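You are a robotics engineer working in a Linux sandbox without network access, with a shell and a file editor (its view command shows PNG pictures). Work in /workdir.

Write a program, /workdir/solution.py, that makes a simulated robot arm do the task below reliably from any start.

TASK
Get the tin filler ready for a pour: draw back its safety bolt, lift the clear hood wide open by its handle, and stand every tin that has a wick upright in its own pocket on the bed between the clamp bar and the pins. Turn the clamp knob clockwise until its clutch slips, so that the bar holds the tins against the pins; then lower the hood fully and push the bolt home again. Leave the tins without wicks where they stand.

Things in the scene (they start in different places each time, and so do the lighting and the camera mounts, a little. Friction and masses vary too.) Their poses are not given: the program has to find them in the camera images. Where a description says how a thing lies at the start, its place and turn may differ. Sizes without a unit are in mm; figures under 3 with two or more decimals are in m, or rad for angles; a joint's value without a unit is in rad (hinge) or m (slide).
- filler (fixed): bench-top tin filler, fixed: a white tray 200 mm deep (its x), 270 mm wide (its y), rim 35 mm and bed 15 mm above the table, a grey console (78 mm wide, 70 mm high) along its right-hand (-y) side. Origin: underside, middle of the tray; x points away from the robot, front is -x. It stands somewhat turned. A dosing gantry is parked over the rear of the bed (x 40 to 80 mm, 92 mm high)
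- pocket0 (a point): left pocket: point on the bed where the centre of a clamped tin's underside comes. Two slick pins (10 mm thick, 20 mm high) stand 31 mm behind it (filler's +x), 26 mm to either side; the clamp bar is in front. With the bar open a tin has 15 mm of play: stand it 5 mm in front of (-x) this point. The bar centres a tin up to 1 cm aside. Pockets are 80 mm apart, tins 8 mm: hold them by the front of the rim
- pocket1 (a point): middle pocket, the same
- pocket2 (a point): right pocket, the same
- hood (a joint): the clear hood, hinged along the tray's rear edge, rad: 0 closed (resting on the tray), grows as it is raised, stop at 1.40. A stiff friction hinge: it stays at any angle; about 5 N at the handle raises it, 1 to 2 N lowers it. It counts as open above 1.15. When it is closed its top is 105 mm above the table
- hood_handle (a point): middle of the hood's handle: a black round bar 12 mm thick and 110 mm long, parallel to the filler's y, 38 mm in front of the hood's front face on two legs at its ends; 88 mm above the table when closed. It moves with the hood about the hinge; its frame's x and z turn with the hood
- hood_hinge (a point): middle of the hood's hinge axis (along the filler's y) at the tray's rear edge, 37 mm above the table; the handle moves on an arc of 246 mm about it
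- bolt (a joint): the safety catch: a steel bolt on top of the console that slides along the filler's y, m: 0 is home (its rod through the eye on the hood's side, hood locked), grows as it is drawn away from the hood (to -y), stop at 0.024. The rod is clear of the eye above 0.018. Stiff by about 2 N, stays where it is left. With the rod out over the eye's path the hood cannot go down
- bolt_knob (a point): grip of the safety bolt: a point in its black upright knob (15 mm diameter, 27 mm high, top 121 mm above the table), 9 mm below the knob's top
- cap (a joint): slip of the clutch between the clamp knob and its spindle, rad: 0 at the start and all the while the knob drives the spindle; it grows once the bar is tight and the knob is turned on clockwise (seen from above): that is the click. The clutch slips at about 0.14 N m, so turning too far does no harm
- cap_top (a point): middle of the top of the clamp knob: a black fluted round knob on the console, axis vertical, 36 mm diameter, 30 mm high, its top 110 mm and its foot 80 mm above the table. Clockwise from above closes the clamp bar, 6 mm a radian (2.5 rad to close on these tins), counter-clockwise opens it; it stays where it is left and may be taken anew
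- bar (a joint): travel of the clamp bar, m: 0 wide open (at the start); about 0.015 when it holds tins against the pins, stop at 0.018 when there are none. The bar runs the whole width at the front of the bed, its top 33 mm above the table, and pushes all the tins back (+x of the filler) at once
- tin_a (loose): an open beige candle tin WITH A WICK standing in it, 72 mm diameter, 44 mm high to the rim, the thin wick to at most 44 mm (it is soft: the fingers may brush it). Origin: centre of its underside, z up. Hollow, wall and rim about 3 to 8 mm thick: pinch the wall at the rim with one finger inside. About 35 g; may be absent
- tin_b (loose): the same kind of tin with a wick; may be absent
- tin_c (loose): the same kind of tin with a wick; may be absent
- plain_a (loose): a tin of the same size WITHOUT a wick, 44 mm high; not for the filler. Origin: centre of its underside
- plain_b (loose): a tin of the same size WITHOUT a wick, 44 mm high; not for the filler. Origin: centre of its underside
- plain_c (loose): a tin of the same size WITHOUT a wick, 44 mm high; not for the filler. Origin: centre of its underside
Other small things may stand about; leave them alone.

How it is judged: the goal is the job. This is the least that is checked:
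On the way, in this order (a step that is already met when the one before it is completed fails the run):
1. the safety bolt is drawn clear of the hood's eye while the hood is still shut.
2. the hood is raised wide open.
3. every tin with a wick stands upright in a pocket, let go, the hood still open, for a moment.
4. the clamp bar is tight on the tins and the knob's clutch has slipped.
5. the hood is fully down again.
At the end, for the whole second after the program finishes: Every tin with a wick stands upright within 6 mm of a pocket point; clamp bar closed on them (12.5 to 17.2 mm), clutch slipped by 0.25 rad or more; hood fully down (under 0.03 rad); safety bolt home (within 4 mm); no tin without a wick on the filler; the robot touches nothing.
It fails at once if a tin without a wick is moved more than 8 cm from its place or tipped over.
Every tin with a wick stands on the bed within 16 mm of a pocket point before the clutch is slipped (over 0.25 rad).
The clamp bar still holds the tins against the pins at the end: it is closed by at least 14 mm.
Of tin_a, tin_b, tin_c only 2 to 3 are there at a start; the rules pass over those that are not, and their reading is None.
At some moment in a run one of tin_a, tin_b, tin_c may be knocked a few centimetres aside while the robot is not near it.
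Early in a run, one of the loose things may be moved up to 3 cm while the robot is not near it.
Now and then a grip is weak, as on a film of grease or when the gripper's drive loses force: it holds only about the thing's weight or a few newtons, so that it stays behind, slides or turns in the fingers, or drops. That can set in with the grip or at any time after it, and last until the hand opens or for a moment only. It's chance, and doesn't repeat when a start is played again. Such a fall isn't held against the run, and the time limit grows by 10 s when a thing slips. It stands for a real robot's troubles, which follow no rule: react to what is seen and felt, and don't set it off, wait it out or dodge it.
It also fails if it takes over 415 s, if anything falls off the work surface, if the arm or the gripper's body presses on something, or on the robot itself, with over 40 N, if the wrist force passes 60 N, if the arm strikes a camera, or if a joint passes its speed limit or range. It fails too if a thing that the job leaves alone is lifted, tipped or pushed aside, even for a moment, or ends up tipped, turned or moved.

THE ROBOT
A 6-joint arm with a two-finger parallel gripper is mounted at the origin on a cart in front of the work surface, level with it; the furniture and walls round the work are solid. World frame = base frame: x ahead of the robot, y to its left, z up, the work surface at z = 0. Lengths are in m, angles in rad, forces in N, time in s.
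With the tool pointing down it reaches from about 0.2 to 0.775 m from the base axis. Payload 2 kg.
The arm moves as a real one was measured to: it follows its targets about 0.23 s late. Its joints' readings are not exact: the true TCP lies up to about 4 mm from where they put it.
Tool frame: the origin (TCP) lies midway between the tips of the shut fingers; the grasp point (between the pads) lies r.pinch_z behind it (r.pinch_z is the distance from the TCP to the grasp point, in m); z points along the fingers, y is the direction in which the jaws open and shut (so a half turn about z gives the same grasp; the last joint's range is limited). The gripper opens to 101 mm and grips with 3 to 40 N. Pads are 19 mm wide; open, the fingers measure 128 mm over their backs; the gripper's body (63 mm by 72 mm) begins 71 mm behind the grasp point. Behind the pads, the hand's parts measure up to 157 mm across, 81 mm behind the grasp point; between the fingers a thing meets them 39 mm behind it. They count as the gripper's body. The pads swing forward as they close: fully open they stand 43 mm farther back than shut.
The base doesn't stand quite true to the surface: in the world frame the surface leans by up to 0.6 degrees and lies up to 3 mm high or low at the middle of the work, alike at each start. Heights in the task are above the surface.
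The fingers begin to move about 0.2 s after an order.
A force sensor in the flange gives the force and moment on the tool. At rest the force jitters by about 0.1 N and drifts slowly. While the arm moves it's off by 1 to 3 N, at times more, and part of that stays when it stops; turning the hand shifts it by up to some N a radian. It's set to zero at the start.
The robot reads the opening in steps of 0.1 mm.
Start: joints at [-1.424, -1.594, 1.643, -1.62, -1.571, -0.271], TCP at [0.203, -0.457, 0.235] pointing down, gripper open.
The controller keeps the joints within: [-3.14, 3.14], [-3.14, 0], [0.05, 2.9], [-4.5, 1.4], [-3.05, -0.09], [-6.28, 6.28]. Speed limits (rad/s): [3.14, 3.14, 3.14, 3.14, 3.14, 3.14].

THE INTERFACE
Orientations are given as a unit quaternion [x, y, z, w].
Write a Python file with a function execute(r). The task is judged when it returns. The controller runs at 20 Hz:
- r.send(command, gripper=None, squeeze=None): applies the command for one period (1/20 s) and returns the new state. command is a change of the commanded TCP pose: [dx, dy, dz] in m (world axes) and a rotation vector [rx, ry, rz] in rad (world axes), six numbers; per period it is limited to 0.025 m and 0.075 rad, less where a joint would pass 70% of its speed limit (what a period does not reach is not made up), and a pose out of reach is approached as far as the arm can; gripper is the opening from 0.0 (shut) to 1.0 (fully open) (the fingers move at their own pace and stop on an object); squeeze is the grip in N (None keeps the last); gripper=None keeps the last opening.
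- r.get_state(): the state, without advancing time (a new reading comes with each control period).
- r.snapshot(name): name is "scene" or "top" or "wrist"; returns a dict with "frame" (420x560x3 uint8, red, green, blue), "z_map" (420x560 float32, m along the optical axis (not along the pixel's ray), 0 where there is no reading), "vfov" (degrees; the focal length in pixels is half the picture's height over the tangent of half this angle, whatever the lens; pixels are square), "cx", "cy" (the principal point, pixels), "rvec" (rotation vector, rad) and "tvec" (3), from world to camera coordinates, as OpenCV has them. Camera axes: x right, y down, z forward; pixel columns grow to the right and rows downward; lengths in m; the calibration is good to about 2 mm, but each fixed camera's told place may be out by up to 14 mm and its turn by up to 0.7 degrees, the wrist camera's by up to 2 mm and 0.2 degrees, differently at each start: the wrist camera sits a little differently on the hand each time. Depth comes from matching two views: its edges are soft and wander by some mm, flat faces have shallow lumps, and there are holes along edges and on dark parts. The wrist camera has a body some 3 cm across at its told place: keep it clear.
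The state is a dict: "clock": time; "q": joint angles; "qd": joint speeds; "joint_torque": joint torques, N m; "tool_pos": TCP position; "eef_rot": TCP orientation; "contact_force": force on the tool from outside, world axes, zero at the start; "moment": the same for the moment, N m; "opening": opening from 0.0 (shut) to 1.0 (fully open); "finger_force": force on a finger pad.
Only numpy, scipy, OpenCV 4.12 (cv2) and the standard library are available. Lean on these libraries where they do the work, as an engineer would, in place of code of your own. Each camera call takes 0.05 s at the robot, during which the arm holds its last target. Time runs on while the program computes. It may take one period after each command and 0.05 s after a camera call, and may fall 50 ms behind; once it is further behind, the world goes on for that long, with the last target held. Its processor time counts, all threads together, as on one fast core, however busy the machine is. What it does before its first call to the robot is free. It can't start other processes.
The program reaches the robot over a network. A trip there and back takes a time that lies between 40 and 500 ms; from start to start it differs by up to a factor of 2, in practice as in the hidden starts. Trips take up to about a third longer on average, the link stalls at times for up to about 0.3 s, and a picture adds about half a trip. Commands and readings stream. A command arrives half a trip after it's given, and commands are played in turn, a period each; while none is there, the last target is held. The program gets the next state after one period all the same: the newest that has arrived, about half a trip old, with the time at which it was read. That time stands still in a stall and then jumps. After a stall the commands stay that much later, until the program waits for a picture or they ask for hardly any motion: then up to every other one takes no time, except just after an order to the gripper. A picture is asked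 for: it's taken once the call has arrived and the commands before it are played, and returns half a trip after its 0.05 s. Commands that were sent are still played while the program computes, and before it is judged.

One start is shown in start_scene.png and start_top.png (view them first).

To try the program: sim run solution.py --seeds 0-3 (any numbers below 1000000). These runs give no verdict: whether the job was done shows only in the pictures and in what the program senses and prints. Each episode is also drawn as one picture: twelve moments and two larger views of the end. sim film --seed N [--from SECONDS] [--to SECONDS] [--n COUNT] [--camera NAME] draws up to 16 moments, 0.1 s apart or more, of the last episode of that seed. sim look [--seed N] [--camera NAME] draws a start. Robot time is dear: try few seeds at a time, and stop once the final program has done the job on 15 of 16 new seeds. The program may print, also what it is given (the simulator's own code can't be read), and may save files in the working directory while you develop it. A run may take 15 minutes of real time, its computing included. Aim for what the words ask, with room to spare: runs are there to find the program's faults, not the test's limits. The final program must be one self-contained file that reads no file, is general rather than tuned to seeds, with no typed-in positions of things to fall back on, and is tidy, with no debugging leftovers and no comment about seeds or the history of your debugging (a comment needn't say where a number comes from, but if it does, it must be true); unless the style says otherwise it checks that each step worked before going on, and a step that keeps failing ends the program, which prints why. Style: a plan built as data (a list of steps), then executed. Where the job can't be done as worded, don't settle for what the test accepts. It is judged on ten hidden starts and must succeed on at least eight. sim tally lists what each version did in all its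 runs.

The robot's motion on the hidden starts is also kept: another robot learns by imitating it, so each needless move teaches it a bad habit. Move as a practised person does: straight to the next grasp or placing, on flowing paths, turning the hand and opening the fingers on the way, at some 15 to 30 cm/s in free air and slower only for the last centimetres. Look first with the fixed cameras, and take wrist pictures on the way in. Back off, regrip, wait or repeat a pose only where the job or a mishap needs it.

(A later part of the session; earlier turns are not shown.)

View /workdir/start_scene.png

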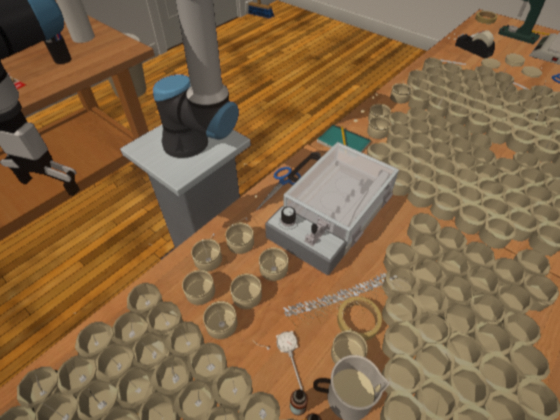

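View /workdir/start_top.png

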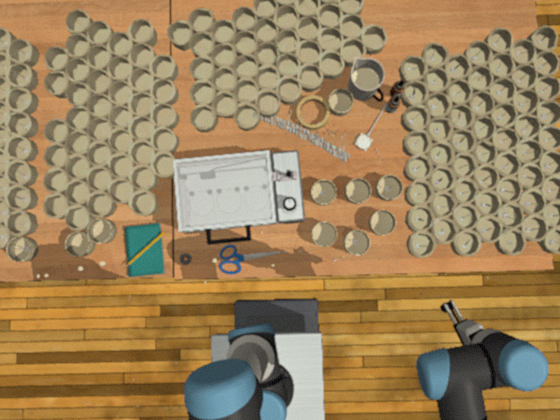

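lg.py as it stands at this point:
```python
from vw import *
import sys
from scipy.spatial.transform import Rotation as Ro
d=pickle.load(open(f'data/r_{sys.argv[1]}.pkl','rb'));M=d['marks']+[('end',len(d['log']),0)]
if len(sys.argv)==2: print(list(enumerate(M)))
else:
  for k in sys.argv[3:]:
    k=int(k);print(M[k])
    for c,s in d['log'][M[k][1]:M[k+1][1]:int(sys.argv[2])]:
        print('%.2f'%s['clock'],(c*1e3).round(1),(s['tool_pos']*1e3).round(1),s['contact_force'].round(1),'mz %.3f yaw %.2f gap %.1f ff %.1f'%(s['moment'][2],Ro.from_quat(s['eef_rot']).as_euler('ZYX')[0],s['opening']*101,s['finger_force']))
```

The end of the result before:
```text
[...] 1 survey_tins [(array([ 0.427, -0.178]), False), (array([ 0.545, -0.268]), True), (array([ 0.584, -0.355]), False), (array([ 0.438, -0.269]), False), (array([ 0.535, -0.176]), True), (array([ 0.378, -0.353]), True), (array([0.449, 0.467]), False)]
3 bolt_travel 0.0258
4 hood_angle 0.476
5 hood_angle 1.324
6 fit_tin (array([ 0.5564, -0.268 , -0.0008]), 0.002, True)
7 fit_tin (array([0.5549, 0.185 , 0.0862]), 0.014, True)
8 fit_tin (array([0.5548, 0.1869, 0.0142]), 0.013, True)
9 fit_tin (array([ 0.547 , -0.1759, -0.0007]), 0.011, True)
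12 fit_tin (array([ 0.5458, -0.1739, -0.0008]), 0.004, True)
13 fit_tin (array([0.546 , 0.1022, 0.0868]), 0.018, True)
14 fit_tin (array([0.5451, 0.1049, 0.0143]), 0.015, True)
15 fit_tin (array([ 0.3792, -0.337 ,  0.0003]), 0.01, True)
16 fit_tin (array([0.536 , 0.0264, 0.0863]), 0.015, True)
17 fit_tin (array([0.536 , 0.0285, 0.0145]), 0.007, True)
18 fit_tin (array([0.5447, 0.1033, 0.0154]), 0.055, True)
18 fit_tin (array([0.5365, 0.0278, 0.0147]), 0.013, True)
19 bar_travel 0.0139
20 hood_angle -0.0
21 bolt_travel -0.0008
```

```bash
cd /workdir; python3 lg.py 96564 3 2 | tail -n +17; python3 lg.py 96564 4 8|tail -n +12; python3 lg.py 45529 3 2 | tail -n +17
```

```bash
cd /workdir; python3 lg.py 45529 3 7 | head -28; python3 lg.py 87040 3 1 6;  sim film --seed 4 --from 63 --to 68 --n 12
```

```text
10.22 [441.4 119.2  70.5] [430.1 120.  101.1] [-0.4  2.6 -0.1] mz 0.013 yaw -1.69 gap 34.0 ff 0.0
10.34 [441.4 119.2  70.5] [433.4 120.   91.2] [-0.8  1.  -1.5] mz 0.008 yaw -1.69 gap 34.0 ff 0.0
10.50 [441.4 119.2  70.5] [437.7 119.6  79.8] [-1.5  0.9 -1.6] mz 0.020 yaw -1.69 gap 34.0 ff 0.0
10.66 [441.4 119.2  70.5] [440.2 119.3  73.2] [-0.7  1.3 -1. ] mz 0.006 yaw -1.69 gap 34.0 ff 0.0
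10.82 [441.4 119.2  70.5] [441.1 119.2  71.2] [-0.8  1.1 -1.1] mz 0.012 yaw -1.69 gap 34.0 ff 0.0
10.97 [441.4 119.2  70.5] [441.3 119.2  70.7] [-0.8  1.6 -0.9] mz 0.027 yaw -1.69 gap 34.0 ff 0.0
11.11 [441.4 119.2  70.5] [441.4 119.2  70.5] [-0.7  1.4 -1. ] mz 0.017 yaw -1.69 gap 27.9 ff 0.0
11.26 [441.4 119.2  70.5] [442.7 119.   71.8] [11.4  0.9 -2.6] mz 0.103 yaw -1.69 gap 11.1 ff 15.8
11.38 [443.1 119.   74. ] [442.7 119.   71.7] [11.4  1.1 -0.6] mz 0.145 yaw -1.69 gap 11.1 ff 16.0
11.53 [447.3 118.5  90.3] [442.7 119.   71.7] [11.2  1.1 -0.8] mz 0.122 yaw -1.69 gap 11.1 ff 16.0
11.71 [452.9 117.9 107.7] [442.7 119.   71.7] [8.3 1.  1.1] mz 0.093 yaw -1.69 gap 11.1 ff 16.3
11.88 [459.8 117.1 124.7] [443.4 119.   74.9] [ 7.5  0.9 -8.8] mz 0.178 yaw -1.69 gap 11.1 ff 15.2
12.03 [467.9 116.2 141.1] [446.  118.7  85.8] [-6.   1.4 -5.8] mz 0.018 yaw -1.69 gap 11.1 ff 16.1
12.18 [476.9 115.2 156.9] [450.4 118.3 100.8] [-20.4   3.2  -0. ] mz -0.073 yaw -1.68 gap 11.1 ff 17.1
12.30 [487.1 114.1 171.9] [455.2 117.8 114.4] [-29.7   2.9   3.1] mz -0.128 yaw -1.68 gap 11.1 ff 17.9
12.47 [494.5 113.2 181.5] [463.6 117.  133.8] [-35.8   3.2  11. ] mz -0.128 yaw -1.68 gap 11.1 ff 17.5
12.62 [494.5 113.2 181.5] [471.7 116.1 149.1] [-35.9   4.5  14.6] mz -0.118 yaw -1.68 gap 11.3 ff 17.1
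12.75 [494.5 113.2 181.5] [479.9 115.3 162.4] [-35.6   4.4  16.4] mz -0.077 yaw -1.68 gap 11.3 ff 16.9
12.91 [494.5 113.2 181.5] [488.7 114.3 175. ] [-27.5   3.9  15.3] mz 0.003 yaw -1.68 gap 11.3 ff 16.2
13.53 [494.5 113.2 181.5] [494.5 113.2 181.4] [-0.6  1.6 -0.3] mz -0.001 yaw -1.69 gap 34.0 ff 0.0
13.68 [491.1 113.6 189.7] [494.5 113.2 181.4] [-0.7  1.8 -0.5] mz -0.002 yaw -1.69 gap 34.0 ff 0.0
13.79 [483.8 114.4 207.3] [494.5 113.2 181.4] [-0.5  1.6 -0.5] mz 0.006 yaw -1.69 gap 34.0 ff 0.0
13.90 [481.4 114.6 207.8] [494.5 113.2 181.5] [-0.5  1.8 -0.5] mz 0.024 yaw -1.69 gap 34.0 ff 0.0
14.11 [483.1 114.4 198.4] [492.9 113.4 185.2] [ 0.8  2.2 -1.7] mz 0.005 yaw -1.69 gap 34.0 ff 0.0
14.27 [484.9 114.2 189.6] [488.  113.9 197.4] [-0.3  1.3 -0.7] mz 0.009 yaw -1.69 gap 34.0 ff 0.0
14.43 [486.7 114.  180.8] [483.9 114.4 205.1] [-0.2  0.9  0.3] mz -0.003 yaw -1.69 gap 34.0 ff 0.0
14.58 [488.  113.8 174.2] [483.1 114.4 201.5] [-0.4  1.3  0.8] mz 0.010 yaw -1.69 gap 34.0 ff 0.0
14.72 [488.  113.8 174.2] [484.  114.3 195.1] [-0.4  1.9 -0.8] mz 0.012 yaw -1.69 gap 34.0 ff 0.0
14.86 [488.  113.8 174.2] [485.5 114.1 187.2] [-0.4  1.1 -0.5] mz 0.006 yaw -1.69 gap 34.0 ff 0.0
15.03 [488.  113.8 174.2] [487.2 113.9 178.7] [-0.4  1.4 -0.4] mz 0.000 yaw -1.69 gap 34.0 ff 0.0
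15.17 [488.  113.8 174.2] [487.7 113.9 175.7] [-0.4  1.1 -0.5] mz 0.006 yaw -1.69 gap 34.0 ff 0.0
15.34 [488.  113.8 174.2] [487.9 113.8 174.6] [-0.2  1.1 -0.1] mz 0.004 yaw -1.69 gap 34.0 ff 0.0
15.48 [488.  113.8 174.2] [488.  113.8 174.3] [-0.9  1.2 -0.1] mz 0.004 yaw -1.69 gap 34.0 ff 0.0
15.64 [488.  113.8 174.2] [488.  113.8 174.3] [-0.3  1.6  0. ] mz 0.002 yaw -1.69 gap 17.3 ff 0.0
15.76 [488.8 113.7 174.7] [488.4 113.8 174.3] [ 7.3  1.4 -4.6] mz 0.062 yaw -1.69 gap 11.1 ff 14.9
15.86 [497.5 112.7 184.9] [488.4 113.7 174.3] [ 6.7  1.1 -4.1] mz 0.055 yaw -1.69 gap 11.1 ff 14.9
16.08 [510.  111.3 197.9] [488.4 113.7 174.3] [ 6.6  1.2 -4. ] mz 0.054 yaw -1.69 gap 11.1 ff 14.9
16.22 [523.4 109.7 210.1] [488.5 113.8 174.4] [ 2.6  1.5 -8.3] mz 0.046 yaw -1.69 gap 11.1 ff 14.5
16.38 [537.7 108.1 221.1] [493.2 113.3 179.9] [-6.   2.1 -4.6] mz -0.001 yaw -1.69 gap 11.1 ff 15.2
16.53 [552.7 106.4 231.1] [502.8 112.2 190.8] [-14.3   1.3   4.7] mz -0.045 yaw -1.69 gap 11.1 ff 16.3
16.64 [568.3 104.6 240. ] [511.5 111.3 199.6] [-15.6   0.5   9.3] mz -0.026 yaw -1.69 gap 11.1 ff 16.7
16.83 [584.6 102.8 247.7] [528.8 109.4 214.9] [-19.5   3.4  15.1] mz -0.006 yaw -1.68 gap 11.1 ff 17.0
16.98 [601.4 101.  254.1] [542.6 107.9 225.3] [-15.9   2.6  14.5] mz 0.002 yaw -1.68 gap 11.1 ff 16.8
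17.10 [618.1  99.2 259.1] [555.3 106.5 233.5] [-14.1   3.3  13.2] mz 0.009 yaw -1.68 gap 11.1 ff 16.5
17.26 [631.5  97.7 262.1] [572.1 104.6 242.7] [-11.2   3.1  12.3] mz -0.002 yaw -1.69 gap 11.1 ff 16.1
17.43 [641.5  96.7 263.9] [590.5 102.6 250.9] [-9.1  3.2 10.1] mz -0.019 yaw -1.69 gap 11.1 ff 15.7
17.57 [648.9  95.9 265. ] [607.3 100.8 256.8] [-6.4  4.3 10.6] mz -0.035 yaw -1.69 gap 11.1 ff 15.5
17.73 [654.9  95.3 265.8] [622.2  99.1 260.9] [-5.2  4.2  9. ] mz -0.064 yaw -1.69 gap 11.1 ff 15.3
17.88 [660.5  94.7 266.4] [634.8  97.7 263.5] [-5.6  4.1  7.8] mz -0.063 yaw -1.69 gap 11.1 ff 15.0
18.02 [663.4  94.4 266.6] [642.8  96.8 264.8] [-4.4  3.4  7. ] mz -0.061 yaw -1.69 gap 11.1 ff 14.9
18.18 [663.4  94.4 266.6] [650.7  96.  265.8] [-4.5  1.9  5.7] mz -0.043 yaw -1.69 gap 11.1 ff 14.7
18.33 [663.4  94.4 266.6] [656.8  95.3 266.4] [-3.4  2.   3.5] mz -0.061 yaw -1.69 gap 11.1 ff 14.5
18.45 [663.4  94.4 266.6] [660.3  94.9 266.8] [-4.6  2.5  5.3] mz -0.050 yaw -1.69 gap 11.1 ff 14.5
18.59 [663.4  94.4 266.6] [662.2  94.7 266.9] [-4.4  2.1  5.1] mz -0.035 yaw -1.69 gap 11.1 ff 14.6
18.75 [663.4  94.4 266.6] [662.8  94.6 266.9] [-4.2  1.9  4.4] mz -0.030 yaw -1.69 gap 11.1 ff 14.4
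18.89 [663.4  94.4 266.6] [663.2  94.5 266.9] [-0.5  0.9  0.9] mz -0.008 yaw -1.69 gap 15.1 ff 0.0
65.34 [499.6 -63.4 104. ] [500.1 -63.1 106.6] [4.9 1.4 0. ] mz 0.068 yaw 1.11 gap 43.2 ff 0.0
65.53 [499.8 -63.4 119.8] [499.7 -63.3 104.6] [ 4.9  0.6 -0. ] mz 0.061 yaw 1.11 gap 49.0 ff 0.0
65.73 [505.2 -58.8 165.5] [499.6 -63.4 104.1] [4.4 0.9 0.1] mz 0.054 yaw 1.11 gap 49.0 ff 0.0
65.91 [517.8 -47.2 218.1] [499.5 -63.4 107.5] [ 4.9  1.4 -1. ] mz 0.056 yaw 1.11 gap 43.9 ff 0.0
66.14 [534.8 -31.5 267.7] [501.8 -62.2 136.8] [ 4.5  0.  -1.6] mz 0.048 yaw 1.12 gap 34.0 ff 0.0
66.33 [567.9  -0.9 294.6] [510.8 -55.2 180.8] [ 3.5  1.9 -0.6] mz 0.049 yaw 1.13 gap 34.0 ff 0.0
66.53 [606.4  34.6 301.3] [523.2 -44.2 229.6] [3.9 2.1 0.1] mz 0.054 yaw 1.16 gap 34.0 ff 0.0
66.73 [644.3  69.7 307.2] [546.9 -22.7 273.7] [ 2.4  2.4 -0.6] mz 0.049 yaw 1.21 gap 34.0 ff 0.0
66.92 [665.6  90.5 302.9] [577.5   5.5 293.3] [ 4.1 -0.5 -0.5] mz 0.055 yaw 1.27 gap 34.0 ff 0.0
67.11 [665.3  93.2 284.3] [613.5  38.5 303. ] [ 4.9 -0.4  0.8] mz 0.057 yaw 1.34 gap 34.0 ff 0.0
67.34 [663.   93.5 268.6] [651.4  74.2 307.1] [ 5.1  2.7 -0.7] mz 0.050 yaw 1.42 gap 34.0 ff 0.0
67.54 [662.5  93.6 264.7] [663.1  88.8 294.7] [ 4.8  2.2 -0.7] mz 0.040 yaw 1.45 gap 34.0 ff 0.0
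67.74 [662.5  93.6 264.7] [664.1  92.5 279.4] [5.1 1.8 0.1] mz 0.053 yaw 1.45 gap 34.0 ff 0.0
67.93 [662.5  93.6 264.7] [662.9  93.4 268.6] [ 4.9  1.4 -0.7] mz 0.048 yaw 1.46 gap 34.0 ff 0.0
68.14 [662.5  93.6 264.7] [662.5  93.5 265.4] [ 4.7  1.6 -0.2] mz 0.049 yaw 1.46 gap 34.0 ff 0.0
68.33 [662.5  93.6 264.7] [662.5  93.6 264.8] [4.9 1.7 0.2] mz 0.051 yaw 1.46 gap 34.0 ff 0.0
68.54 [662.5  93.6 264.7] [662.5  93.6 264.7] [5.  1.5 0.1] mz 0.044 yaw 1.46 gap 13.0 ff 0.0
68.72 [658.7  94.  264.5] [662.5  93.6 264.8] [4.9 1.7 1.2] mz 0.048 yaw 1.46 gap 11.4 ff 10.7
68.94 [636.2  96.6 262. ] [662.5  93.6 264.8] [4.7 1.4 1.8] mz 0.049 yaw 1.46 gap 11.4 ff 10.7
69.12 [612.5  99.3 256.9] [661.3  93.6 264.7] [9.6 1.2 2.3] mz 0.008 yaw 1.46 gap 11.4 ff 10.8
69.33 [589.5 101.9 249.5] [647.3  95.2 263.6] [9.1 1.3 1. ] mz 0.060 yaw 1.46 gap 11.4 ff 10.8
69.53 [567.3 104.4 239.8] [625.7  97.7 260.5] [ 7.5 -0.8  3.8] mz 0.094 yaw 1.46 gap 11.4 ff 10.9
69.73 [546.2 106.8 227.8] [601.7 100.4 254. ] [ 8.8 -1.5  1.5] mz 0.076 yaw 1.46 gap 11.4 ff 10.8
69.88 [526.6 108.9 213.5] [585.6 102.2 248.1] [ 7.3 -0.8  2.6] mz 0.067 yaw 1.46 gap 11.4 ff 10.9
70.13 [508.4 111.  197.3] [557.4 105.3 234.4] [7.1 0.3 2. ] mz 0.037 yaw 1.46 gap 11.4 ff 10.9
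70.29 [492.  112.7 179.2] [541.6 107.  224.3] [ 6.7 -1.1  1.2] mz 0.020 yaw 1.46 gap 11.4 ff 10.8
70.42 [477.6 114.3 159.5] [529.6 108.4 215.4] [ 7.2 -1.6  2. ] mz 0.009 yaw 1.46 gap 11.4 ff 10.9
70.72 [465.3 115.6 138.4] [503.  111.3 190.9] [ 4.1 -1.7  3.5] mz -0.066 yaw 1.46 gap 11.4 ff 11.0
70.92 [455.5 116.7 117.1] [492.9 112.4 179.7] [ 6.3 -1.4  2.9] mz -0.060 yaw 1.46 gap 11.4 ff 10.9
71.14 [449.5 117.3 100.4] [479.5 113.8 161.1] [ 1.2 -2.2  6.9] mz -0.132 yaw 1.46 gap 11.4 ff 11.3
71.27 [446.3 117.5  89.1] [471.8 114.6 148.5] [ 0.1 -2.6  5.4] mz -0.188 yaw 1.46 gap 11.4 ff 11.5
71.53 [444.4 117.7  80.3] [458.4 116.  121.5] [ 3.4 -1.8  2.3] mz -0.263 yaw 1.46 gap 11.4 ff 11.4
71.73 [443.1 117.7  72.8] [451.5 116.7 103.8] [ 6.  -1.   3.4] mz -0.237 yaw 1.46 gap 11.4 ff 11.1
71.90 [442.5 117.7  70.1] [448.2 117.1  93.4] [ 5.2 -0.3  3. ] mz -0.193 yaw 1.46 gap 11.4 ff 11.0
72.06 [442.5 117.7  70.1] [446.  117.3  85.4] [ 4.6 -1.1  2.6] mz -0.196 yaw 1.46 gap 11.4 ff 11.1
72.30 [442.5 117.7  70.1] [443.9 117.5  75.6] [ 4.4 -0.3  2.6] mz -0.149 yaw 1.46 gap 11.4 ff 11.1
72.53 [442.4 117.7  69.6] [443.  117.5  71.3] [4.  0.2 6.2] mz -0.114 yaw 1.46 gap 11.4 ff 11.5
72.62 [442.4 117.7  69.6] [443.1 117.5  71.1] [ 0.1  0.6 11.1] mz -0.165 yaw 1.46 gap 11.4 ff 11.8
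72.89 [442.4 117.7  69.6] [443.2 117.5  71. ] [-3.3  0.3 16. ] mz -0.229 yaw 1.46 gap 11.4 ff 11.3
73.10 [442.4 117.7  69.6] [443.2 117.5  70.9] [-6.3 -0.3 19.9] mz -0.288 yaw 1.46 gap 11.5 ff 10.9
8.88 [421.3 109.3  72.9] [412.4 110.2  96.1] [-0.5 -1.   0.2] mz 0.004 yaw -1.68 gap 34.0 ff 0.0
9.03 [421.3 109.3  72.9] [416.8 109.8  84.3] [-1.3 -0.5 -0.1] mz 0.001 yaw -1.68 gap 34.0 ff 0.0
9.18 [421.3 109.3  72.9] [419.6 109.5  77. ] [-0.4 -0.7 -0.3] mz 0.025 yaw -1.68 gap 34.0 ff 0.0
9.32 [421.3 109.3  72.9] [420.8 109.4  74.1] [-0.3 -0.8  0.4] mz 0.011 yaw -1.68 gap 34.0 ff 0.0
9.48 [421.3 109.3  72.9] [421.2 109.3  73.2] [-1.1 -0.5  0.6] mz 0.033 yaw -1.68 gap 34.0 ff 0.0
9.62 [421.3 109.3  72.9] [421.3 109.3  73. ] [-0.9 -0.7  0.5] mz 0.013 yaw -1.68 gap 22.6 ff 0.0
9.77 [421.3 109.3  72.9] [421.9 109.3  73.5] [ 3.9 -0.8  2.6] mz 0.050 yaw -1.68 gap 11.1 ff 14.0
9.92 [422.5 109.2  76.5] [421.9 109.2  73.5] [ 3.2 -1.2  3. ] mz 0.022 yaw -1.68 gap 11.1 ff 14.0
10.07 [426.5 108.8  92.8] [421.9 109.2  73.5] [ 2.3 -1.2  3.4] mz 0.015 yaw -1.68 gap 11.1 ff 14.1
10.21 [432.1 108.1 110.2] [421.9 109.3  74.2] [ 8.8 -1.1 -7.6] mz 0.140 yaw -1.68 gap 11.1 ff 12.8
10.38 [439.  107.3 127.2] [424.1 109.1  83.4] [-1.4  0.4 -5.8] mz 0.061 yaw -1.68 gap 11.1 ff 13.3
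10.51 [447.  106.5 143.6] [427.1 108.8  94.9] [-10.8   0.8  -2.7] mz 0.012 yaw -1.68 gap 11.1 ff 14.0
10.68 [456.1 105.5 159.4] [433.3 108.2 113.5] [-21.5   2.    1.4] mz -0.044 yaw -1.68 gap 11.1 ff 15.0
10.80 [466.4 104.4 174.4] [438.5 107.7 126.4] [-26.2   1.3   6.1] mz -0.033 yaw -1.68 gap 11.1 ff 15.4
10.94 [477.8 103.2 188.6] [446.  106.9 142.1] [-27.9   1.6   9. ] mz -0.023 yaw -1.68 gap 11.1 ff 15.6
11.13 [490.3 101.9 201.8] [458.  105.7 162.6] [-27.3   2.8  11.2] mz 0.006 yaw -1.68 gap 11.1 ff 15.6
11.23 [503.8 100.5 214.1] [465.1 104.9 172.8] [-25.5   2.2  12.2] mz 0.027 yaw -1.68 gap 11.1 ff 15.5
11.39 [518.2  98.9 225.3] [477.3 103.7 188.3] [-22.9   1.2  12.2] mz 0.037 yaw -1.68 gap 11.1 ff 15.2
11.57 [533.5  97.3 235.3] [493.  102.  204.7] [-17.9   2.   11.8] mz 0.040 yaw -1.68 gap 11.1 ff 14.8
11.72 [549.5  95.6 244.1] [506.8 100.6 216.9] [-16.2   3.4  12.9] mz 0.043 yaw -1.68 gap 11.1 ff 14.5
11.88 [566.1  93.9 251.7] [521.6  99.  228.1] [-13.4   1.7  12. ] mz 0.032 yaw -1.68 gap 11.1 ff 14.3
12.03 [583.2  92.  258. ] [538.   97.3 238.5] [-12.    1.9  11.1] mz 0.021 yaw -1.68 gap 11.1 ff 14.0
12.18 [599.3  90.3 262.5] [553.4  95.6 246.6] [-9.8  2.4  9.6] mz -0.004 yaw -1.68 gap 11.1 ff 13.8
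12.31 [611.9  89.  265.3] [568.3  94.  253.3] [-8.3  1.6 10.1] mz -0.003 yaw -1.68 gap 11.1 ff 13.6
12.48 [621.1  88.1 267. ] [587.8  91.9 260.1] [-6.8  0.1  9.5] mz -0.009 yaw -1.68 gap 11.1 ff 13.4
12.62 [628.4  87.3 268.1] [600.8  90.5 263.6] [-6.   0.2  9.6] mz -0.033 yaw -1.68 gap 11.1 ff 13.3
12.78 [634.7  86.7 268.9] [613.1  89.2 266.3] [-4.8  2.2  8. ] mz -0.038 yaw -1.68 gap 11.1 ff 13.1
12.93 [640.4  86.1 269.5] [622.   88.2 267.8] [-5.6  1.   6.5] mz -0.035 yaw -1.68 gap 11.1 ff 12.9
13.05 [643.3  85.8 269.8] [628.2  87.6 268.6] [-4.2  1.3  5.5] mz -0.029 yaw -1.68 gap 11.1 ff 12.7
13.22 [643.3  85.8 269.8] [635.3  86.8 269.4] [-4.4  0.   3.4] mz -0.019 yaw -1.68 gap 11.1 ff 12.5
13.37 [643.3  85.8 269.8] [640.2  86.3 269.8] [-3.8  0.3  3.9] mz -0.023 yaw -1.68 gap 11.1 ff 12.5
13.53 [643.3  85.8 269.8] [642.2  86.1 270. ] [-4.   0.2  3.9] mz -0.011 yaw -1.68 gap 11.1 ff 12.5
13.66 [643.3  85.8 269.8] [642.7  86.  270. ] [-3.9  0.3  3.5] mz -0.009 yaw -1.68 gap 11.1 ff 12.4
```

```text
('lower the hood', 694, 13)
39.06 [480.4 -73.5  87.6] [480.4 -73.5  86.5] [-1.6  1.8  0.2] mz 0.017 yaw 1.08 gap 56.0 ff 0.0
39.22 [480.4 -73.5 101.8] [480.4 -73.5  86.5] [-1.5  1.8  0.2] mz 0.013 yaw 1.08 gap 56.0 ff 0.0
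39.38 [481.2 -72.8 133.3] [480.4 -73.5  87.7] [-1.1  1.5  0.3] mz 0.007 yaw 1.08 gap 55.6 ff 0.0
39.52 [488.  -66.6 173. ] [480.3 -73.5  93.4] [-1.4  1.9 -1.2] mz 0.006 yaw 1.08 gap 38.3 ff 0.0
39.67 [490.7 -64.  184.1] [480.5 -73.3 111.1] [-1.5  1.7 -2.3] mz 0.003 yaw 1.08 gap 34.0 ff 0.0
39.83 [489.1 -65.4 172.2] [484.7 -70.8 143.8] [-1.8  1.4 -0.2] mz 0.010 yaw 1.09 gap 34.0 ff 0.0
39.98 [485.4 -68.6 143.9] [489.3 -66.8 170.9] [-1.1  1.8  0.5] mz 0.022 yaw 1.10 gap 34.0 ff 0.0
40.13 [481.7 -71.8 115.6] [489.8 -65.5 175.2] [-1.   1.1  0.6] mz 0.010 yaw 1.10 gap 34.0 ff 0.0
40.28 [480.2 -73.1 103.7] [488.1 -67.  160.2] [-1.2  2.1 -0. ] mz 0.003 yaw 1.10 gap 34.0 ff 0.0
40.38 [479.9 -73.3 101.8] [486.  -68.9 143.5] [-0.8  2.  -0.4] mz 0.019 yaw 1.10 gap 34.0 ff 0.0
40.57 [479.9 -73.3 101.8] [482.2 -71.7 117.1] [-1.8  1.4 -0.4] mz 0.025 yaw 1.10 gap 34.0 ff 0.0
40.71 [479.9 -73.3 101.8] [480.6 -72.7 106.9] [-1.5  1.9  0.7] mz 0.012 yaw 1.10 gap 34.0 ff 0.3
40.85 [479.9 -73.3 102.8] [480.1 -73.1 103.4] [-1.2  1.6  0.2] mz 0.004 yaw 1.10 gap 48.2 ff 0.0
41.01 [480.1 -73.3 117.6] [480.  -73.3 102.2] [-1.2  1.7  0.5] mz 0.022 yaw 1.10 gap 49.0 ff 0.0
41.17 [482.5 -71.3 150.1] [479.9 -73.3 102.2] [-1.8  1.8 -0.2] mz 0.017 yaw 1.10 gap 49.0 ff 0.0
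41.33 [491.4 -63.1 189.9] [479.9 -73.2 109.3] [-1.   2.3 -1. ] mz 0.001 yaw 1.10 gap 36.7 ff 0.0
41.47 [500.7 -54.6 229.6] [481.  -72.7 126.8] [-1.4  1.7 -2.8] mz 0.008 yaw 1.10 gap 34.0 ff 0.0
41.59 [514.  -42.4 266.4] [485.2 -69.8 152.6] [-0.9  0.6 -1. ] mz 0.013 yaw 1.11 gap 34.0 ff 0.0
41.78 [537.3 -21.  290.5] [495.6 -61.2 200. ] [-2.1  1.7 -1.6] mz 0.017 yaw 1.13 gap 34.0 ff 0.0
41.92 [565.8   5.1 298.8] [505.6 -52.2 236.2] [-1.3  2.5 -0. ] mz 0.019 yaw 1.15 gap 34.0 ff 0.0
42.08 [594.6  31.6 303.7] [523.6 -36.  270.1] [-3.5  1.7  0.8] mz 0.010 yaw 1.19 gap 34.0 ff 0.0
42.21 [622.9  57.5 308.6] [543.  -18.1 287.1] [-0.2  0.9  0.3] mz 0.003 yaw 1.23 gap 34.0 ff 0.0
42.38 [641.6  75.2 308.6] [574.5  10.7 299.5] [-0.6 -0.6  0.7] mz 0.010 yaw 1.30 gap 34.0 ff 0.0
42.52 [645.2  80.8 294.1] [601.3  35.1 305.7] [-0.7  1.5  0.2] mz 0.023 yaw 1.36 gap 34.0 ff 0.0
42.67 [643.6  81.1 282.1] [624.6  56.9 309. ] [-1.5 -0.9 -0.2] mz 0.005 yaw 1.41 gap 34.0 ff 0.0
42.81 [641.8  81.3 270.3] [638.1  71.4 303.6] [-1.1  1.8  0. ] mz 0.011 yaw 1.44 gap 34.0 ff 0.0
42.98 [641.3  81.4 266.4] [642.8  78.5 291.4] [-1.   1.2  0.6] mz 0.025 yaw 1.45 gap 34.0 ff 0.0
('draw the bolt', 48, 3)
3.35 [574.4 -46.  159.3] [568.1 -52.1 161.1] [-1.7 -1.1 -0.3] mz -0.001 yaw -1.49 gap 101.0 ff 0.0
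3.50 [586.3 -47.  151. ] [571.8 -47.7 160.3] [-1.  -0.1 -0.3] mz -0.001 yaw -1.49 gap 101.0 ff 0.0
3.65 [601.5 -48.3 138.9] [573.2 -46.4 159.9] [-1.1 -0.4 -0.5] mz -0.031 yaw -1.49 gap 101.0 ff 0.0
3.79 [602.  -48.3 125.6] [577.5 -46.4 157.3] [-1.   0.1  0.4] mz -0.018 yaw -1.49 gap 96.6 ff 0.0
3.93 [602.  -48.3 116.7] [588.4 -47.3 149.7] [-2.3 -0.2 -1.4] mz -0.015 yaw -1.49 gap 83.0 ff 0.0
4.09 [602.  -48.3 107.7] [597.7 -48.1 137.3] [-0.6 -0.1 -0.4] mz -0.021 yaw -1.49 gap 60.3 ff 0.0
4.25 [602.  -48.3 101.1] [600.9 -48.3 125.8] [-0.9 -1.2 -0.3] mz -0.003 yaw -1.49 gap 34.9 ff 0.0
4.39 [602.  -48.3 101.1] [601.8 -48.3 116.7] [-1.2 -0.5  1.2] mz -0.012 yaw -1.49 gap 34.0 ff 0.0
4.53 [602.  -48.3 101.1] [602.  -48.4 108.5] [-0.5 -0.2  0.2] mz -0.023 yaw -1.49 gap 34.0 ff 0.0
4.69 [602.  -48.3 101.1] [602.  -48.3 103.3] [-0.7 -0.9 -0.1] mz -0.020 yaw -1.49 gap 34.0 ff 0.0
4.85 [602.  -48.3 101.1] [602.  -48.3 101.7] [-0.5 -0.1  0.5] mz -0.023 yaw -1.49 gap 34.0 ff 0.0
5.00 [602.  -48.3 101.1] [602.  -48.3 101.3] [-1.  -0.7  0.5] mz -0.011 yaw -1.49 gap 31.0 ff 0.0
5.13 [602.  -48.3 101.1] [601.7 -48.5 101.2] [-15.9  -0.3  17.3] mz -0.035 yaw -1.49 gap 15.0 ff 7.9
5.28 [602.5 -53.8 101.1] [601.3 -48.5 101.4] [-12.1   0.1  10.3] mz -0.033 yaw -1.50 gap 14.4 ff 7.8
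5.44 [603.  -60.8 101.2] [601.3 -48.5 101.4] [-11.8   0.   10.8] mz -0.041 yaw -1.50 gap 14.4 ff 7.8
5.58 [603.5 -67.8 101.2] [601.4 -49.7 101.4] [-12.3   1.4  10.6] mz -0.049 yaw -1.49 gap 14.4 ff 7.8
5.74 [603.9 -73.3 101.2] [601.8 -54.8 101.4] [-12.8   1.7  10.3] mz -0.038 yaw -1.49 gap 14.4 ff 7.9
5.90 [603.9 -73.3 101.2] [602.3 -61.3 101.4] [-13.    1.7  10.1] mz -0.049 yaw -1.49 gap 14.4 ff 7.8
6.05 [603.9 -73.3 101.2] [602.8 -67.8 101.4] [-12.    0.6  10.8] mz -0.034 yaw -1.49 gap 14.4 ff 7.8
6.18 [603.9 -73.3 101.2] [603.  -71.3 101.5] [-12.4   1.   10.3] mz -0.051 yaw -1.50 gap 14.4 ff 7.8
6.32 [603.9 -73.3 101.2] [603.1 -72.6 101.5] [-12.7   1.1   9.6] mz -0.049 yaw -1.50 gap 14.4 ff 7.8
6.50 [603.9 -73.3 101.2] [603.1 -72.8 101.4] [-12.9   3.7  10.7] mz -0.065 yaw -1.49 gap 14.4 ff 7.9
6.59 [603.9 -73.3 101.2] [603.2 -72.8 101.4] [-12.8   4.1  10.6] mz -0.081 yaw -1.49 gap 14.4 ff 7.9
('tighten the clamp', 610, 12)
34.69 [522.  -50.4 144.9] [521.4 -45.5 145.6] [-0.1 -0.2  0.4] mz 0.007 yaw -1.14 gap 56.0 ff 0.0
34.86 [522.  -50.4 131.7] [521.8 -49.2 145.9] [ 0.5 -0.1 -0.2] mz 0.021 yaw -1.12 gap 56.0 ff 0.0
35.01 [522.  -50.4 110.9] [522.  -50.1 145.4] [-0.2 -0.3  0.7] mz -0.001 yaw -1.12 gap 56.0 ff 0.0
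35.10 [522.  -50.4  98. ] [522.  -50.3 142.5] [0.7 0.2 1.6] mz -0.002 yaw -1.12 gap 56.0 ff 0.0
35.31 [522.  -50.4  89.5] [522.2 -50.5 124.2] [ 1.1 -0.2  0.3] mz -0.010 yaw -1.12 gap 56.0 ff 0.0
35.45 [522.  -50.4  86. ] [522.1 -50.5 109.7] [0.1 1.  1.4] mz -0.008 yaw -1.12 gap 56.0 ff 0.0
35.60 [522.  -50.4  86. ] [522.1 -50.5  98.5] [ 0.1 -0.4  0.9] mz 0.009 yaw -1.12 gap 56.0 ff 0.0
35.76 [522.  -50.4  86. ] [522.  -50.4  90.3] [0.3 0.1 0.3] mz -0.003 yaw -1.12 gap 56.0 ff 0.0
35.90 [522.  -50.4  86. ] [521.9 -50.4  87.4] [0.  0.5 0.8] mz 0.002 yaw -1.12 gap 56.0 ff 0.0
36.06 [522.  -50.4  86. ] [522.  -50.4  86.4] [0.2 0.2 0.6] mz -0.009 yaw -1.12 gap 56.0 ff 0.0
36.20 [522.  -50.4  86. ] [522.  -50.4  86.1] [-0.2  0.1  0.3] mz 0.001 yaw -1.12 gap 46.7 ff 0.0
36.34 [522.  -50.4  86. ] [521.2 -51.   86.4] [-13.4  -2.5  14.3] mz -0.059 yaw -1.12 gap 35.4 ff 17.2
36.50 [522.  -50.4  86. ] [521.2 -51.   86.4] [-13.1  -2.3  14.2] mz -0.046 yaw -1.12 gap 35.4 ff 17.2
36.65 [522.  -50.4  86. ] [521.2 -51.1  86.4] [-13.2  -2.3  14.3] mz 0.022 yaw -1.12 gap 35.4 ff 17.1
36.81 [522.  -50.4  86. ] [521.2 -51.   86.4] [-13.8  -2.9  13.4] mz 0.043 yaw -1.17 gap 35.4 ff 17.2
36.96 [522.  -50.4  86. ] [521.2 -51.   86.4] [-13.6  -2.3  15.2] mz 0.043 yaw -1.25 gap 35.4 ff 17.2
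37.09 [522.  -50.4  86. ] [521.2 -51.   86.4] [-13.6  -3.1  14.1] mz 0.028 yaw -1.36 gap 35.4 ff 17.2
37.24 [522.  -50.4  86. ] [521.2 -51.   86.4] [-13.9  -3.4  14.2] mz 0.018 yaw -1.53 gap 35.4 ff 17.1
37.41 [522.  -50.4  86. ] [521.3 -51.   86.4] [-13.7  -1.3  15. ] mz 0.000 yaw -1.75 gap 35.4 ff 17.1
37.55 [522.  -50.4  86. ] [521.3 -51.   86.4] [-13.7  -2.5  12.9] mz 0.026 yaw -1.93 gap 35.4 ff 17.0
37.69 [522.  -50.4  86. ] [521.4 -51.   86.4] [-14.4  -2.6  12.8] mz 0.004 yaw -2.12 gap 35.4 ff 17.0
37.85 [522.  -50.4  86. ] [521.4 -51.   86.4] [-15.   -3.7  12.4] mz 0.018 yaw -2.33 gap 35.4 ff 17.0
38.01 [522.  -50.4  86. ] [521.4 -51.1  86.4] [-15.4  -3.   11. ] mz 0.016 yaw -2.54 gap 35.4 ff 16.9
38.10 [522.  -50.4  86. ] [521.4 -51.1  86.4] [-16.   -2.5  11.3] mz 0.024 yaw -2.66 gap 35.4 ff 16.9
38.31 [522.  -50.4  86. ] [521.4 -51.2  86.4] [-16.1  -2.8  11.5] mz 0.022 yaw -2.94 gap 35.4 ff 17.0
38.46 [522.  -50.4  86. ] [521.4 -51.2  86.4] [-16.1  -0.1  11.6] mz 0.030 yaw -3.14 gap 35.4 ff 17.0
38.60 [522.  -50.4  86. ] [521.4 -51.3  86.4] [-15.8  -1.7  11. ] mz 0.039 yaw 2.96 gap 35.4 ff 17.0
38.74 [522.  -50.4  86. ] [521.4 -51.3  86.4] [-16.8  -1.4  12.8] mz 0.052 yaw 2.77 gap 35.4 ff 17.1
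38.91 [522.  -50.4  86. ] [521.3 -51.3  86.4] [-17.2  -0.3  11.7] mz 0.071 yaw 2.55 gap 35.4 ff 17.2
38.92 [522.  -50.4  86. ] [521.3 -51.3  86.4] [-17.4  -0.3  11.8] mz 0.062 yaw 2.54 gap 35.4 ff 17.2
39.18 [522.  -50.4  86. ] [521.3 -51.3  86.4] [-16.3   1.2  13.8] mz 0.190 yaw 2.19 gap 35.4 ff 17.3
39.36 [522.  -50.4  86. ] [521.2 -51.3  86.4] [-17.1   1.6  13. ] mz 0.187 yaw 2.06 gap 35.4 ff 17.4
39.51 [522.  -50.4  86. ] [521.2 -51.3  86.4] [-16.4   0.9  13.7] mz 0.202 yaw 1.94 gap 35.4 ff 17.4
39.66 [522.  -50.4  86. ] [521.2 -51.3  86.4] [-15.9   1.2  13.1] mz 0.199 yaw 1.77 gap 35.4 ff 17.4
39.81 [522.  -50.4  86. ] [521.2 -51.2  86.4] [-15.5   2.7  14.5] mz 0.206 yaw 1.59 gap 35.4 ff 17.4
39.95 [522.  -50.4  86. ] [521.2 -51.2  86.4] [-15.    1.   13.4] mz 0.210 yaw 1.46 gap 35.4 ff 17.4
40.11 [522.  -50.4  86. ] [521.2 -51.2  86.4] [-16.    2.1  13.2] mz 0.216 yaw 1.35 gap 35.4 ff 17.4
40.26 [522.  -50.4  86. ] [521.2 -51.2  86.4] [-14.9   2.7  14.3] mz 0.226 yaw 1.29 gap 35.4 ff 17.4
40.41 [522.  -50.4  86. ] [521.2 -51.2  86.4] [-14.9   2.   14.1] mz 0.235 yaw 1.27 gap 35.4 ff 17.4
40.52 [522.  -50.4  86. ] [521.2 -51.2  86.4] [-14.7   2.4  13.6] mz 0.232 yaw 1.27 gap 35.4 ff 17.4
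40.68 [522.  -50.4  86. ] [521.3 -51.   86.3] [-0.9  6.3 -0.3] mz 0.067 yaw 1.27 gap 37.5 ff 0.0
picture: /workdir/pics/part_0_4.png
```

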